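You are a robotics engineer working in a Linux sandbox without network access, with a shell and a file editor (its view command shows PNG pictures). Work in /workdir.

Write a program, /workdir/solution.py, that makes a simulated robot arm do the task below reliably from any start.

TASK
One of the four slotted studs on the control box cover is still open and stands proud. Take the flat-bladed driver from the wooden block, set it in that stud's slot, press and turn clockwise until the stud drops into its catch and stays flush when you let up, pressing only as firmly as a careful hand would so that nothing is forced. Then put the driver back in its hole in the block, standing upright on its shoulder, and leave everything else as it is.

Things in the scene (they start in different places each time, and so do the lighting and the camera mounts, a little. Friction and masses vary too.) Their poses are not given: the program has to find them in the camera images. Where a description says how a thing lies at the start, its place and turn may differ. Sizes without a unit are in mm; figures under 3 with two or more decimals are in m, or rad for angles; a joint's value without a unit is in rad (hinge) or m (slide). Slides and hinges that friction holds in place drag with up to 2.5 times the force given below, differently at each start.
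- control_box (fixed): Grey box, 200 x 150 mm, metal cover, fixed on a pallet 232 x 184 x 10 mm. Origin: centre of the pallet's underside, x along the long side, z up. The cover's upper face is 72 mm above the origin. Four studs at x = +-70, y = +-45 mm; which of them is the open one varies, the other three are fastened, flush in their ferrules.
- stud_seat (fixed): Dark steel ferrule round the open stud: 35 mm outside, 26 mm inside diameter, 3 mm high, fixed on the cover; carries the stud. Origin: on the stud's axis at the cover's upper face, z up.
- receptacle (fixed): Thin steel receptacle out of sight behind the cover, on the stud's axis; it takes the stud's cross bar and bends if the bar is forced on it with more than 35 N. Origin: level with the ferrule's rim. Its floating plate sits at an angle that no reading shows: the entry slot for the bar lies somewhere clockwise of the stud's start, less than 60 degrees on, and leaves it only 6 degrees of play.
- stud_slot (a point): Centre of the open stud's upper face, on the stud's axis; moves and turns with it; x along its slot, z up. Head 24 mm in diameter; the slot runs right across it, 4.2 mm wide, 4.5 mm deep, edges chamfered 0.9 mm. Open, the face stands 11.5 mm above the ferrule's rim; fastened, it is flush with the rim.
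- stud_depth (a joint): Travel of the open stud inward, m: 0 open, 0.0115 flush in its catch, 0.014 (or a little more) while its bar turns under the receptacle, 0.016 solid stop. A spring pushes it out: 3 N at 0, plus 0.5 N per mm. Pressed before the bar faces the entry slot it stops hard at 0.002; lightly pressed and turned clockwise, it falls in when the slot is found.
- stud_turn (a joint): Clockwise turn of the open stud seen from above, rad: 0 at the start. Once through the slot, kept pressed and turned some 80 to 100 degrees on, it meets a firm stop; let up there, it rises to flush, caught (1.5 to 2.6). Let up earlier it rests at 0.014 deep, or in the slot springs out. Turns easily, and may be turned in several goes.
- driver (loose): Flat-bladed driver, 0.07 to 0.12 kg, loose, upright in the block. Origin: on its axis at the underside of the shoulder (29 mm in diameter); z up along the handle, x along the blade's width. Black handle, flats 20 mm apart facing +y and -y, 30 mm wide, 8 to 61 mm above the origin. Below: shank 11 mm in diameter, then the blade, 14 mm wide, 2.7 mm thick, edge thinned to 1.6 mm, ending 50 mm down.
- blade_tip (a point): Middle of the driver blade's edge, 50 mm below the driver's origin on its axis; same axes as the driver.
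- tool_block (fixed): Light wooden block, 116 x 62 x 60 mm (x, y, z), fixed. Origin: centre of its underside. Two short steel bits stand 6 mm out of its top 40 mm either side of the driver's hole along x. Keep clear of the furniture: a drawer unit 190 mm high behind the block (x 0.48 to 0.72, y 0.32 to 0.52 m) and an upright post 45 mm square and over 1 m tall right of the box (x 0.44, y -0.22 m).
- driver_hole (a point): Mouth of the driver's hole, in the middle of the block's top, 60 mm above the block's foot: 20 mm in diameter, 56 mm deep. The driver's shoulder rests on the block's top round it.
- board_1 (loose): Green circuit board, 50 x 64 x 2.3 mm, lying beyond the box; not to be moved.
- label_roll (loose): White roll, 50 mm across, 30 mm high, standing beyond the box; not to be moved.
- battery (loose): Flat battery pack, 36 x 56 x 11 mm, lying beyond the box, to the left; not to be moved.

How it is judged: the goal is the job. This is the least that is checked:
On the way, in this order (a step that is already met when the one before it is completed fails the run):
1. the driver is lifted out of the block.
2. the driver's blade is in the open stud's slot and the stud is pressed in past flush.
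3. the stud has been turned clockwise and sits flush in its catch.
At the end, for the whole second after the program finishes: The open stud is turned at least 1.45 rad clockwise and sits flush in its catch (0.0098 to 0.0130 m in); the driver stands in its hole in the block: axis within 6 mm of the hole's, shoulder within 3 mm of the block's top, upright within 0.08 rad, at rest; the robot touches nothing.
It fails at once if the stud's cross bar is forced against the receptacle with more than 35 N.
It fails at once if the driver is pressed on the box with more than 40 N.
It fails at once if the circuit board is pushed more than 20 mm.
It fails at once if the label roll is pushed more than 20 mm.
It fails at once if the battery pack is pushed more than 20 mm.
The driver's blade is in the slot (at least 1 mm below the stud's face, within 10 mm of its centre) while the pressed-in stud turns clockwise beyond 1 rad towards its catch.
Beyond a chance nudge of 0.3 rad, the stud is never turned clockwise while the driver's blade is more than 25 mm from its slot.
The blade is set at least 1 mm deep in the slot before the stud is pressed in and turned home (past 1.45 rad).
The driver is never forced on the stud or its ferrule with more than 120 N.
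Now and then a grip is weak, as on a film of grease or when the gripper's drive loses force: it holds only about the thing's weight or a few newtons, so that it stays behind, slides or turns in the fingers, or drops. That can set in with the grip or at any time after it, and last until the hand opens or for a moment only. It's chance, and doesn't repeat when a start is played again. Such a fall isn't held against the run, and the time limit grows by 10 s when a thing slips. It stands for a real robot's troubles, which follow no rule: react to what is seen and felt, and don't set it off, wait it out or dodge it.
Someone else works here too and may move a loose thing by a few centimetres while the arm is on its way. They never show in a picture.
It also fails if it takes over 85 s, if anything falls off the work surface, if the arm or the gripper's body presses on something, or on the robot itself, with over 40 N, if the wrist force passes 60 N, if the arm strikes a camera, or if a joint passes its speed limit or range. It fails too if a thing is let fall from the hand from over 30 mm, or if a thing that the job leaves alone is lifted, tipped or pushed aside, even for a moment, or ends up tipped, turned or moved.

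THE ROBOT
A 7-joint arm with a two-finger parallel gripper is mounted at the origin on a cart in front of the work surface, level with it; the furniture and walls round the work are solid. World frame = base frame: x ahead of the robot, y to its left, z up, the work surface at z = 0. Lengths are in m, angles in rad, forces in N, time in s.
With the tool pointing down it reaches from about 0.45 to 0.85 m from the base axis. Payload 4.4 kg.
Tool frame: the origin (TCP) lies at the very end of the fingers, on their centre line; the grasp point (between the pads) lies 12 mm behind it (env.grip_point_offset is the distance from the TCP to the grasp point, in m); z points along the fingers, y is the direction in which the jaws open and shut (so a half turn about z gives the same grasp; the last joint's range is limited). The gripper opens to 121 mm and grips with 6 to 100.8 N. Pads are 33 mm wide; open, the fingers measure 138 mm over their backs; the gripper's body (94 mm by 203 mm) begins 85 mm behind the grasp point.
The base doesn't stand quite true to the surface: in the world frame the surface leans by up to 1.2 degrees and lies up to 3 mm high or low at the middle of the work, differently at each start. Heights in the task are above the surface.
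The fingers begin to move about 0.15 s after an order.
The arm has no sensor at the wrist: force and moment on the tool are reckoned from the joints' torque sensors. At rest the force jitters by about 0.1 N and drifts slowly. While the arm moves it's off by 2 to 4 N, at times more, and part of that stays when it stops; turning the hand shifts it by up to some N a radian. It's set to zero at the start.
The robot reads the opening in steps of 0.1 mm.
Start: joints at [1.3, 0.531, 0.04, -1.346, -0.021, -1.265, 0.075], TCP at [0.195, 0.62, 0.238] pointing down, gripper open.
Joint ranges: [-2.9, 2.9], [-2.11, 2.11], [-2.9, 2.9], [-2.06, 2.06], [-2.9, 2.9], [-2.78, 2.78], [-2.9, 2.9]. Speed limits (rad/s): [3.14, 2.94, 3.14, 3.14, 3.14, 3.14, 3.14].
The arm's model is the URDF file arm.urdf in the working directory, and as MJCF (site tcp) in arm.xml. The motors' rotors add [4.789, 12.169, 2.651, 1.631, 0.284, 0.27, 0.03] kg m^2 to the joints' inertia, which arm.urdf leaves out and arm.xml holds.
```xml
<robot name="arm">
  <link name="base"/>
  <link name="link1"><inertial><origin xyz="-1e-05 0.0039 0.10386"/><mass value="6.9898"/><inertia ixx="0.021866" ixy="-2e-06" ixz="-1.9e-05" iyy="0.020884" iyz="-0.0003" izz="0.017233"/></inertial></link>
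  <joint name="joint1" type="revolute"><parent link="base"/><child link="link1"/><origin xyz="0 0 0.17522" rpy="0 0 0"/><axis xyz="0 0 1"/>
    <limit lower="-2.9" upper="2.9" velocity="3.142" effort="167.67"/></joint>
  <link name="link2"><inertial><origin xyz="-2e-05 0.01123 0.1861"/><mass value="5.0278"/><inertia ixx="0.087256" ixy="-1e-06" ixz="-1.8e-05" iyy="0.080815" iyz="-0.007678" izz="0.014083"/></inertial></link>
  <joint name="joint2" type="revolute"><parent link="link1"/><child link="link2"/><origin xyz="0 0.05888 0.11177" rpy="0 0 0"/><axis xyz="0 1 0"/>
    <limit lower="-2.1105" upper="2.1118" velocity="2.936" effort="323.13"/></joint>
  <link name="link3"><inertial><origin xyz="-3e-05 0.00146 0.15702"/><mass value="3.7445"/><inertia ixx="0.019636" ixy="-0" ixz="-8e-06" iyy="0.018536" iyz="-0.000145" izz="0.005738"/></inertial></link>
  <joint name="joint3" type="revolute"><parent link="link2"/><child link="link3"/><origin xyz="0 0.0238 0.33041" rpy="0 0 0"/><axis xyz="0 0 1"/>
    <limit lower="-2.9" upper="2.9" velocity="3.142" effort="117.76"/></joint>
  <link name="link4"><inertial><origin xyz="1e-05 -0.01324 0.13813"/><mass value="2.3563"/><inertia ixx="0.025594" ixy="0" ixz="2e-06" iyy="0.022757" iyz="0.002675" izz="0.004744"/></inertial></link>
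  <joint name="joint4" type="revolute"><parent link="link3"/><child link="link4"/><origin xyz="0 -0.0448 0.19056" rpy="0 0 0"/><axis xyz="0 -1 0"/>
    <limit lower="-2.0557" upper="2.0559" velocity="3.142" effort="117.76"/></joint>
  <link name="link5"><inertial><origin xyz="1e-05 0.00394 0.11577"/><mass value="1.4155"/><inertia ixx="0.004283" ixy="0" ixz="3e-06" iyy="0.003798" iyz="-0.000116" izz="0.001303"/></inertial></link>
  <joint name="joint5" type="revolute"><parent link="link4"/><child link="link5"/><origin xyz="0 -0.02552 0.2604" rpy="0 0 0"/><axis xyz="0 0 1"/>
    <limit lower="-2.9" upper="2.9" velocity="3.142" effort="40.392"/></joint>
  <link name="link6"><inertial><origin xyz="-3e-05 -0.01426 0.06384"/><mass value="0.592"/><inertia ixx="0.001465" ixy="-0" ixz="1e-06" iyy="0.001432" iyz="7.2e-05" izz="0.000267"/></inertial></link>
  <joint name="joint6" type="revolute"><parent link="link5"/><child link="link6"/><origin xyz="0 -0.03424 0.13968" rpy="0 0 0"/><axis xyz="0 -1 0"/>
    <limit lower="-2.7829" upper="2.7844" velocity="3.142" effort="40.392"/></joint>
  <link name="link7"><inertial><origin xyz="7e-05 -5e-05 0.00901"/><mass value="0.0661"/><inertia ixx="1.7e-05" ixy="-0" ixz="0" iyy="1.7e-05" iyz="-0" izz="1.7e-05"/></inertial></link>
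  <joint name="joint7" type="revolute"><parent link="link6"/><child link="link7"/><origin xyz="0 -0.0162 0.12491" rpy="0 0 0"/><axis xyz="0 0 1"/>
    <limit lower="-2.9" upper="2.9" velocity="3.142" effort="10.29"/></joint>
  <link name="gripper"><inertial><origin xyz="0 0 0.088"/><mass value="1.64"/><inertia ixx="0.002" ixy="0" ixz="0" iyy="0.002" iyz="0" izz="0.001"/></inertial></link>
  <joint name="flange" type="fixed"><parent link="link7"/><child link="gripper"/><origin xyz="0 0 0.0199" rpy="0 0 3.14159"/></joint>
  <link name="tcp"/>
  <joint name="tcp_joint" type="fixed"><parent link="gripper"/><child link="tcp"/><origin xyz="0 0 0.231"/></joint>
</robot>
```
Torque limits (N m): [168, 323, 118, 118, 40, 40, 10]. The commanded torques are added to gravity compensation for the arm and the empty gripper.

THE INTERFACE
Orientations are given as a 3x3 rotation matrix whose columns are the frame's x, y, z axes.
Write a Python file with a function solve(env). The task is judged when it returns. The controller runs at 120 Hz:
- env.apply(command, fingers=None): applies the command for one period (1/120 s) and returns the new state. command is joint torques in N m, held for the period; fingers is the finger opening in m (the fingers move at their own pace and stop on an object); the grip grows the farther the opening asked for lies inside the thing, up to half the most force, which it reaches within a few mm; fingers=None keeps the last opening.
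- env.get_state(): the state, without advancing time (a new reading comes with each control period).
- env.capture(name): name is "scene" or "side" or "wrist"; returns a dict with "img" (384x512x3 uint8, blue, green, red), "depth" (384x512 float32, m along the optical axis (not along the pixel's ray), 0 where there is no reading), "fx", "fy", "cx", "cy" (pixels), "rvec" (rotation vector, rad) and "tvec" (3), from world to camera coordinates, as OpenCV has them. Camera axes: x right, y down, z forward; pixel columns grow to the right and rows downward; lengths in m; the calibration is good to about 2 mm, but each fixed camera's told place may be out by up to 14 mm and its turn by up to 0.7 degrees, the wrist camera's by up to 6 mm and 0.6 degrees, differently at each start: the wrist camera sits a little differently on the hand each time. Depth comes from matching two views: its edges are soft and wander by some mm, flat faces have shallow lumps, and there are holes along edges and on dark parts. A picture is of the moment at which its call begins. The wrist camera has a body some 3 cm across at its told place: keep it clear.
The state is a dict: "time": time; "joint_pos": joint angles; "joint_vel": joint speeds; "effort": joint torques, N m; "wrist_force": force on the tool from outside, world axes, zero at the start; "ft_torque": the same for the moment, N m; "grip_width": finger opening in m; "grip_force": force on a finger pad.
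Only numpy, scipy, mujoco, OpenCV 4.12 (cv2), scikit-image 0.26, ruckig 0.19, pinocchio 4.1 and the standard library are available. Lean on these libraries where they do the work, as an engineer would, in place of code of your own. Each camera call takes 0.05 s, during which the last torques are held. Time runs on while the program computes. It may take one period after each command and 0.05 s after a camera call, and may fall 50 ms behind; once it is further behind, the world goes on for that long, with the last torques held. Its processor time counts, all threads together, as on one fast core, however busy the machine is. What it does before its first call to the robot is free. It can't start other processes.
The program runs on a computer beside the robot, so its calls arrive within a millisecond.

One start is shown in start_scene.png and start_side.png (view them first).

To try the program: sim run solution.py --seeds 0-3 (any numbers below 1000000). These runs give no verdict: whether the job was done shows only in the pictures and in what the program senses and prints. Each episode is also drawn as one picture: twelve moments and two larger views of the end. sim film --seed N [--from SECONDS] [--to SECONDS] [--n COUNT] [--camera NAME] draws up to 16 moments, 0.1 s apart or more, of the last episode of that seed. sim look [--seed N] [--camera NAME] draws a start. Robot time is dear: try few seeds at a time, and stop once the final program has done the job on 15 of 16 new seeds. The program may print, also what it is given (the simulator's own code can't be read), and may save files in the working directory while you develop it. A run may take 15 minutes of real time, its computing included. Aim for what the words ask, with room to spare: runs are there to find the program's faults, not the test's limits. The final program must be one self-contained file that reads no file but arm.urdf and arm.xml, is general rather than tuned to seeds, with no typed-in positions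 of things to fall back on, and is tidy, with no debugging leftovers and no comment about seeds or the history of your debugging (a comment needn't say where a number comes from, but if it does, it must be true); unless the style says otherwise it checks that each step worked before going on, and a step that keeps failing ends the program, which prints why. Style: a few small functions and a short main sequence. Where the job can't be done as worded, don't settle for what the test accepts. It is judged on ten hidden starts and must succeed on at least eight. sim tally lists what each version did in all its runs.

View /workdir/start_scene.png

View /workdir/start_side.png

```bash
cd /workdir; ls -la; cat arm.xml; sim --help; nproc; python3 --version
```

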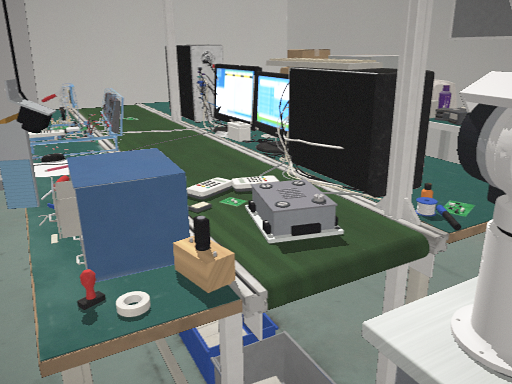

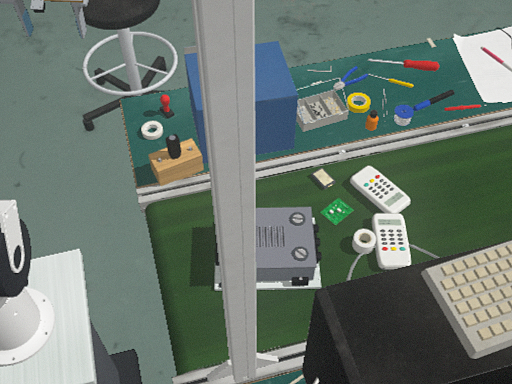

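```text
total 676
drwxr-xr-x  3 agent agent   4096 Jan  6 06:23 .
drwxr-xr-x 23 root  root    4096 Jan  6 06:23 ..
-rw-r--r--  1 agent agent   3484 Jan  1  1970 arm.urdf
-rw-r--r--  1 agent agent   2417 Jan  1  1970 arm.xml
drwxr-xr-x  2 agent agent   4096 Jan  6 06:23 pics
-rw-r--r--  1 agent agent 313088 Jan  1  1970 start_scene.png
-rw-r--r--  1 agent agent 356107 Jan  1  1970 start_side.png
<mujoco model="arm">
  <compiler angle="radian" eulerseq="XYZ"/>
  <worldbody>
    <body name="link1" pos="0 0 0.17522" euler="0 0 0">
      <joint name="joint1" axis="0 0 1" range="-2.9 2.9" armature="4.79"/>
      <inertial pos="-1e-05 0.0039 0.10386" mass="6.9898" fullinertia="0.021866 0.020884 0.017233 -2e-06 -1.9e-05 -0.0003"/>
      <body name="link2" pos="0 0.05888 0.11177" euler="0 0 0">
        <joint name="joint2" axis="0 1 0" range="-2.1105 2.1118" armature="12.2"/>
        <inertial pos="-2e-05 0.01123 0.1861" mass="5.0278" fullinertia="0.087256 0.080815 0.014083 -1e-06 -1.8e-05 -0.007678"/>
        <body name="link3" pos="0 0.0238 0.33041" euler="0 0 0">
          <joint name="joint3" axis="0 0 1" range="-2.9 2.9" armature="2.65"/>
          <inertial pos="-3e-05 0.00146 0.15702" mass="3.7445" fullinertia="0.019636 0.018536 0.005738 -0 -8e-06 -0.000145"/>
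          <body name="link4" pos="0 -0.0448 0.19056" euler="0 0 0">
            <joint name="joint4" axis="0 -1 0" range="-2.0557 2.0559" armature="1.63"/>
            <inertial pos="1e-05 -0.01324 0.13813" mass="2.3563" fullinertia="0.025594 0.022757 0.004744 0 2e-06 0.002675"/>
            <body name="link5" pos="0 -0.02552 0.2604" euler="0 0 0">
              <joint name="joint5" axis="0 0 1" range="-2.9 2.9" armature="0.284"/>
              <inertial pos="1e-05 0.00394 0.11577" mass="1.4155" fullinertia="0.004283 0.003798 0.001303 0 3e-06 -0.000116"/>
              <body name="link6" pos="0 -0.03424 0.13968" euler="0 0 0">
                <joint name="joint6" axis="0 -1 0" range="-2.7829 2.7844" armature="0.27"/>
                <inertial pos="-3e-05 -0.01426 0.06384" mass="0.592" fullinertia="0.001465 0.001432 0.000267 -0 1e-06 7.2e-05"/>
                <body name="link7" pos="0 -0.0162 0.12491" euler="0 0 0">
                  <joint name="joint7" axis="0 0 1" range="-2.9 2.9" armature="0.0303"/>
                  <inertial pos="7e-05 -5e-05 0.00901" mass="0.0661" fullinertia="1.7e-05 1.7e-05 1.7e-05 -0 0 -0"/>
                  <body name="gripper" pos="0 0 0.0199" euler="0 0 3.14159">
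                    <inertial pos="0 0 0.088" mass="1.64" diaginertia="0.002 0.002 0.001"/>
                    <site name="tcp" pos="0 0 0.231"/>
                  </body>
                </body>
              </body>
            </body>
          </body>
        </body>
      </body>
    </body>
  </worldbody>
</mujoco>usage: sim [-h] {run,look,film,tally} ...

positional arguments:
  {run,look,film,tally}

options:
  -h, --help            show this help message and exit
4
Python 3.13.15
```

```bash
cd /workdir; for c in run look film tally; do sim $c --help; done; ls pics; sim tally
```

```bash
cd /workdir; sim look --seed 1 --camera wrist; sim look --seed 1 --camera scene;  sim look --seed 2 --camera scene; sim look --seed 3 --camera scene; sim look --seed 2 --camera side; ls pics
```

```text
usage: sim run [-h] [--seeds SEEDS] [--film] program

positional arguments:
  program

options:
  -h, --help     show this help message and exit
  --seeds SEEDS
  --film
usage: sim look [-h] [--seed SEED] [--camera CAMERA]

options:
  -h, --help       show this help message and exit
  --seed SEED
  --camera CAMERA
usage: sim film [-h] [--seed SEED] [--from START] [--to STOP] [--n N]
                [--camera CAMERA]

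options:
  -h, --help       show this help message and exit
  --seed SEED
  --from START
  --to STOP
  --n N
  --camera CAMERA
usage: sim tally [-h] [program]

positional arguments:
  program

options:
  -h, --help  show this help message and exit
no runs yet
```

```text
picture: /workdir/pics/look_1.png
picture: /workdir/pics/look_2.png
picture: /workdir/pics/look_3.png
picture: /workdir/pics/look_4.png
picture: /workdir/pics/look_5.png
look_1.png
look_2.png
look_3.png
look_4.png
look_5.png
```

View /workdir/pics/look_1.png

View /workdir/pics/look_2.png

View /workdir/pics/look_3.png

View /workdir/pics/look_4.png

View /workdir/pics/look_5.png

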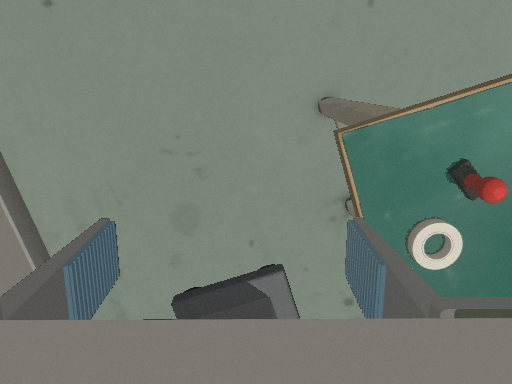

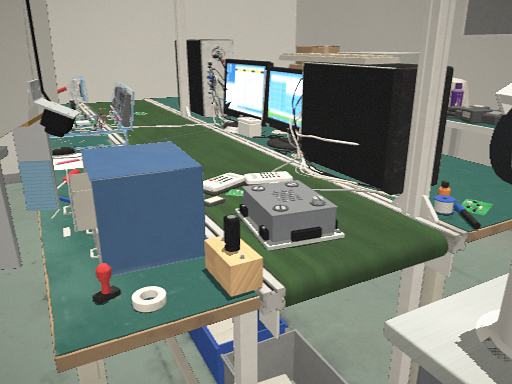

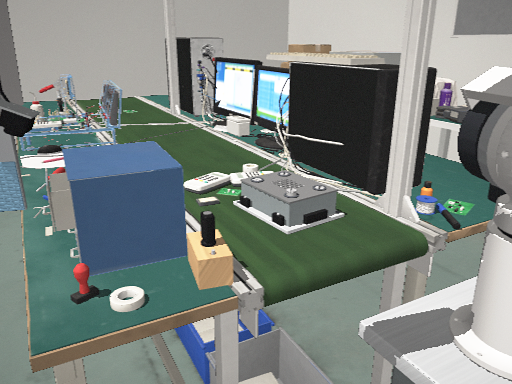

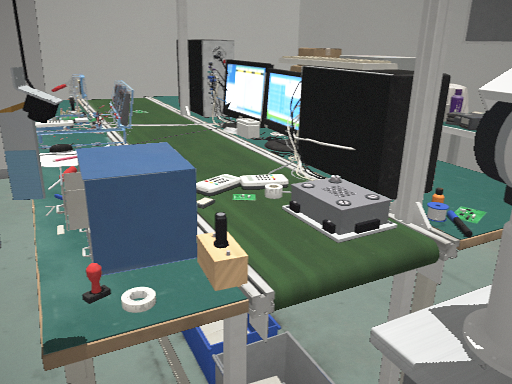

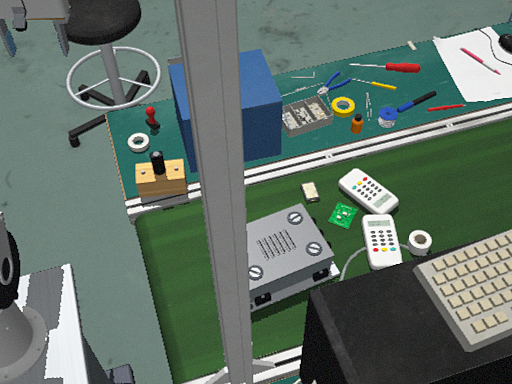

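```bash
cd /workdir; mkdir -p dev data; cat > dev/probe0.py <<'E'
import numpy as np, pickle, time, os
def solve(env):
    s=env.get_state(); print(s, env.grip_point_offset, [a for a in dir(env) if not a.startswith('_')])
    d={n:env.capture(n) for n in ("scene","side","wrist")}
    d['s']=env.get_state()
    n=len(os.listdir('data'))
    pickle.dump(d,open(f'data/p0_{n}.pkl','wb'))
    for n in ("scene","side","wrist"):
        print(n,{k:v for k,v in d[n].items() if k not in('img','depth')})
E
time sim run dev/probe0.py --seeds 0-3; ls data pics
```

```text
seed 0: ran (1.45 s)
  peaks (forces smoothed over 0.04 s; joint_speed as a share of its limit): {'wrist_N': 0.03, 'joint_speed': 0.0}
  printed:
    {'time': 0.0, 'joint_pos': array([ 1.30029693,  0.53187928,  0.04037776, -1.34647602, -0.02127693,
           -1.26500907,  0.07541084]), 'joint_vel': array([-7.73543811e-04, -3.20613787e-04, -6.37494225e-04, -2.55278683e-05,
            3.63909120e-04,  1.18685400e-03,  1.16867376e-04]), 'effort': array([-1.19038372e-01, -4.67558151e+01, -2.23841394e+00,  1.66214696e+01,
           -1.04427473e+00, -6.49442013e-02,  2.52603335e-02]), 'wrist_force': array([0., 0., 0.]), 'ft_torque': array([-0.00192328, -0.00124405, -0.00289292]), 'grip_force': 0.0, 'grip_width': 0.121163} 0.0115 ['MotionError', 'apply', 'capture', 'get_state', 'grip_point_offset']
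    scene {'fx': 425.56467883899893, 'fy': 425.56467883899893, 'cx': 258.8910577607669, 'cy': 190.5487161922597, 'rvec': array([ 1.05563064, -1.89603884,  1.30250126]), 'tvec': array([0.37005511, 0.20397925, 0.62234081])}
    side {'fx': 586.164200412918, 'fy': 586.164200412918, 'cx': 255.9707233878031, 'cy': 197.260451600388, 'rvec': array([ 2.45034592, -0.41567103,  0.10606682]), 'tvec': array([-0.49687439,  0.28680481,  1.20243008])}
    wrist {'fx': 422.4504078063643, 'fy': 422.4504078063643, 'cx': 252.58696358976562, 'cy': 189.50479094615557, 'rvec': array([-2.85275081,  0.43871959,  0.05495821]), 'tvec': array([-0.00841469,  0.59555303,  0.62146158])}
seed 1: ran (1.45 s)
  peaks (forces smoothed over 0.04 s; joint_speed as a share of its limit): {'wrist_N': 0.04, 'joint_speed': 0.0}
  printed:
    {'time': 0.0, 'joint_pos': array([ 1.30032337,  0.53187532,  0.04037383, -1.34648866, -0.02126595,
           -1.26500289,  0.07539728]), 'joint_vel': array([-6.61274428e-04, -3.52896174e-05,  8.28795033e-04,  6.40372911e-04,
            4.59184776e-04,  5.98964376e-04,  3.39245179e-04]), 'effort': array([-8.06968762e-01, -4.60650783e+01, -2.40423003e+00,  1.68043948e+01,
           -1.07783282e+00,  1.19523107e-02,  2.45879088e-02]), 'wrist_force': array([0., 0., 0.]), 'ft_torque': array([ 0.00285476, -0.00653157,  0.00193243]), 'grip_force': 0.0, 'grip_width': 0.121163} 0.0115 ['MotionError', 'apply', 'capture', 'get_state', 'grip_point_offset']
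    scene {'fx': 425.56467883899893, 'fy': 425.56467883899893, 'cx': 258.8910577607669, 'cy': 190.5487161922597, 'rvec': array([ 1.12208832, -1.86947387,  1.30824536]), 'tvec': array([0.40827399, 0.22268572, 0.60508474])}
    side {'fx': 586.164200412918, 'fy': 586.164200412918, 'cx': 255.9707233878031, 'cy': 197.260451600388, 'rvec': array([ 2.50222703, -0.39526519,  0.09018727]), 'tvec': array([-0.51579004,  0.2613403 ,  1.23326063])}
    wrist {'fx': 422.4504078063643, 'fy': 422.4504078063643, 'cx': 252.58696358976562, 'cy': 189.50479094615557, 'rvec': array([-2.8527487 ,  0.43868469,  0.05497144]), 'tvec': array([-0.00841072,  0.59554303,  0.62146317])}
seed 2: ran (1.45 s)
  peaks (forces smoothed over 0.04 s; joint_speed as a share of its limit): {'wrist_N': 0.03, 'joint_speed': 0.0}
  printed:
    {'time': 0.0, 'joint_pos': array([ 1.30030802,  0.53188823,  0.04037078, -1.34647507, -0.0212839 ,
           -1.26498216,  0.07540152]), 'joint_vel': array([ 0.00047378,  0.00027102,  0.00045937, -0.00058587,  0.00036345,
            0.00020872,  0.00010085]), 'effort': array([ 4.70506374e-02, -4.69022537e+01, -2.22143770e+00,  1.65853321e+01,
           -1.02311721e+00, -7.82069777e-02, -4.38843965e-03]), 'wrist_force': array([0., 0., 0.]), 'ft_torque': array([ 0.00071896,  0.00375087, -0.00204287]), 'grip_force': 0.0, 'grip_width': 0.121163} 0.0115 ['MotionError', 'apply', 'capture', 'get_state', 'grip_point_offset']
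    scene {'fx': 425.56467883899893, 'fy': 425.56467883899893, 'cx': 258.8910577607669, 'cy': 190.5487161922597, 'rvec': array([ 1.09602249, -1.87882769,  1.30261425]), 'tvec': array([0.37426891, 0.20425603, 0.62513156])}
    side {'fx': 586.164200412918, 'fy': 586.164200412918, 'cx': 255.9707233878031, 'cy': 197.260451600388, 'rvec': array([ 2.43639172, -0.38326271,  0.12412712]), 'tvec': array([-0.52733914,  0.31281253,  1.20195102])}
    wrist {'fx': 422.4504078063643, 'fy': 422.4504078063643, 'cx': 252.58696358976562, 'cy': 189.50479094615557, 'rvec': array([-2.85275159,  0.43872898,  0.05495647]), 'tvec': array([-0.00841947,  0.59556669,  0.62144949])}
seed 3: ran (1.45 s)
  peaks (forces smoothed over 0.04 s; joint_speed as a share of its limit): {'wrist_N': 0.02, 'joint_speed': 0.0}
  printed:
    {'time': 0.0, 'joint_pos': array([ 1.30027858,  0.53188462,  0.04035258, -1.34647695, -0.02127726,
           -1.26499342,  0.07540394]), 'joint_vel': array([ 7.27830589e-05,  4.22702097e-04, -1.53204737e-04, -4.06633964e-04,
           -7.34425240e-06, -4.49416484e-04, -1.12702839e-06]), 'effort': array([ 8.78160661e-01, -4.67444343e+01, -1.84880307e+00,  1.65901721e+01,
           -9.53086524e-01, -4.51760907e-02,  3.09138177e-02]), 'wrist_force': array([0., 0., 0.]), 'ft_torque': array([-0.00189997, -0.0026413 , -0.00403901]), 'grip_force': 0.0, 'grip_width': 0.121163} 0.0115 ['MotionError', 'apply', 'capture', 'get_state', 'grip_point_offset']
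    scene {'fx': 425.56467883899893, 'fy': 425.56467883899893, 'cx': 258.8910577607669, 'cy': 190.5487161922597, 'rvec': array([ 1.12092465, -1.83040378,  1.33847341]), 'tvec': array([0.39202545, 0.22336009, 0.61146029])}
    side {'fx': 586.164200412918, 'fy': 586.164200412918, 'cx': 255.9707233878031, 'cy': 197.260451600388, 'rvec': array([ 2.46843785, -0.35219145,  0.17420705]), 'tvec': array([-0.52927322,  0.26062173,  1.19409813])}
    wrist {'fx': 422.4504078063643, 'fy': 422.4504078063643, 'cx': 252.58696358976562, 'cy': 189.50479094615557, 'rvec': array([-2.85274385,  0.43877366,  0.05493855]), 'tvec': array([-0.00842693,  0.59555672,  0.62145921])}
4 run
data:
p0_0.pkl
p0_1.pkl
p0_2.pkl
p0_3.pkl

pics:
look_1.png
look_2.png
look_3.png
look_4.png
look_5.png

real	0m4.709s
user	0m0.033s
sys	0m0.004s
```

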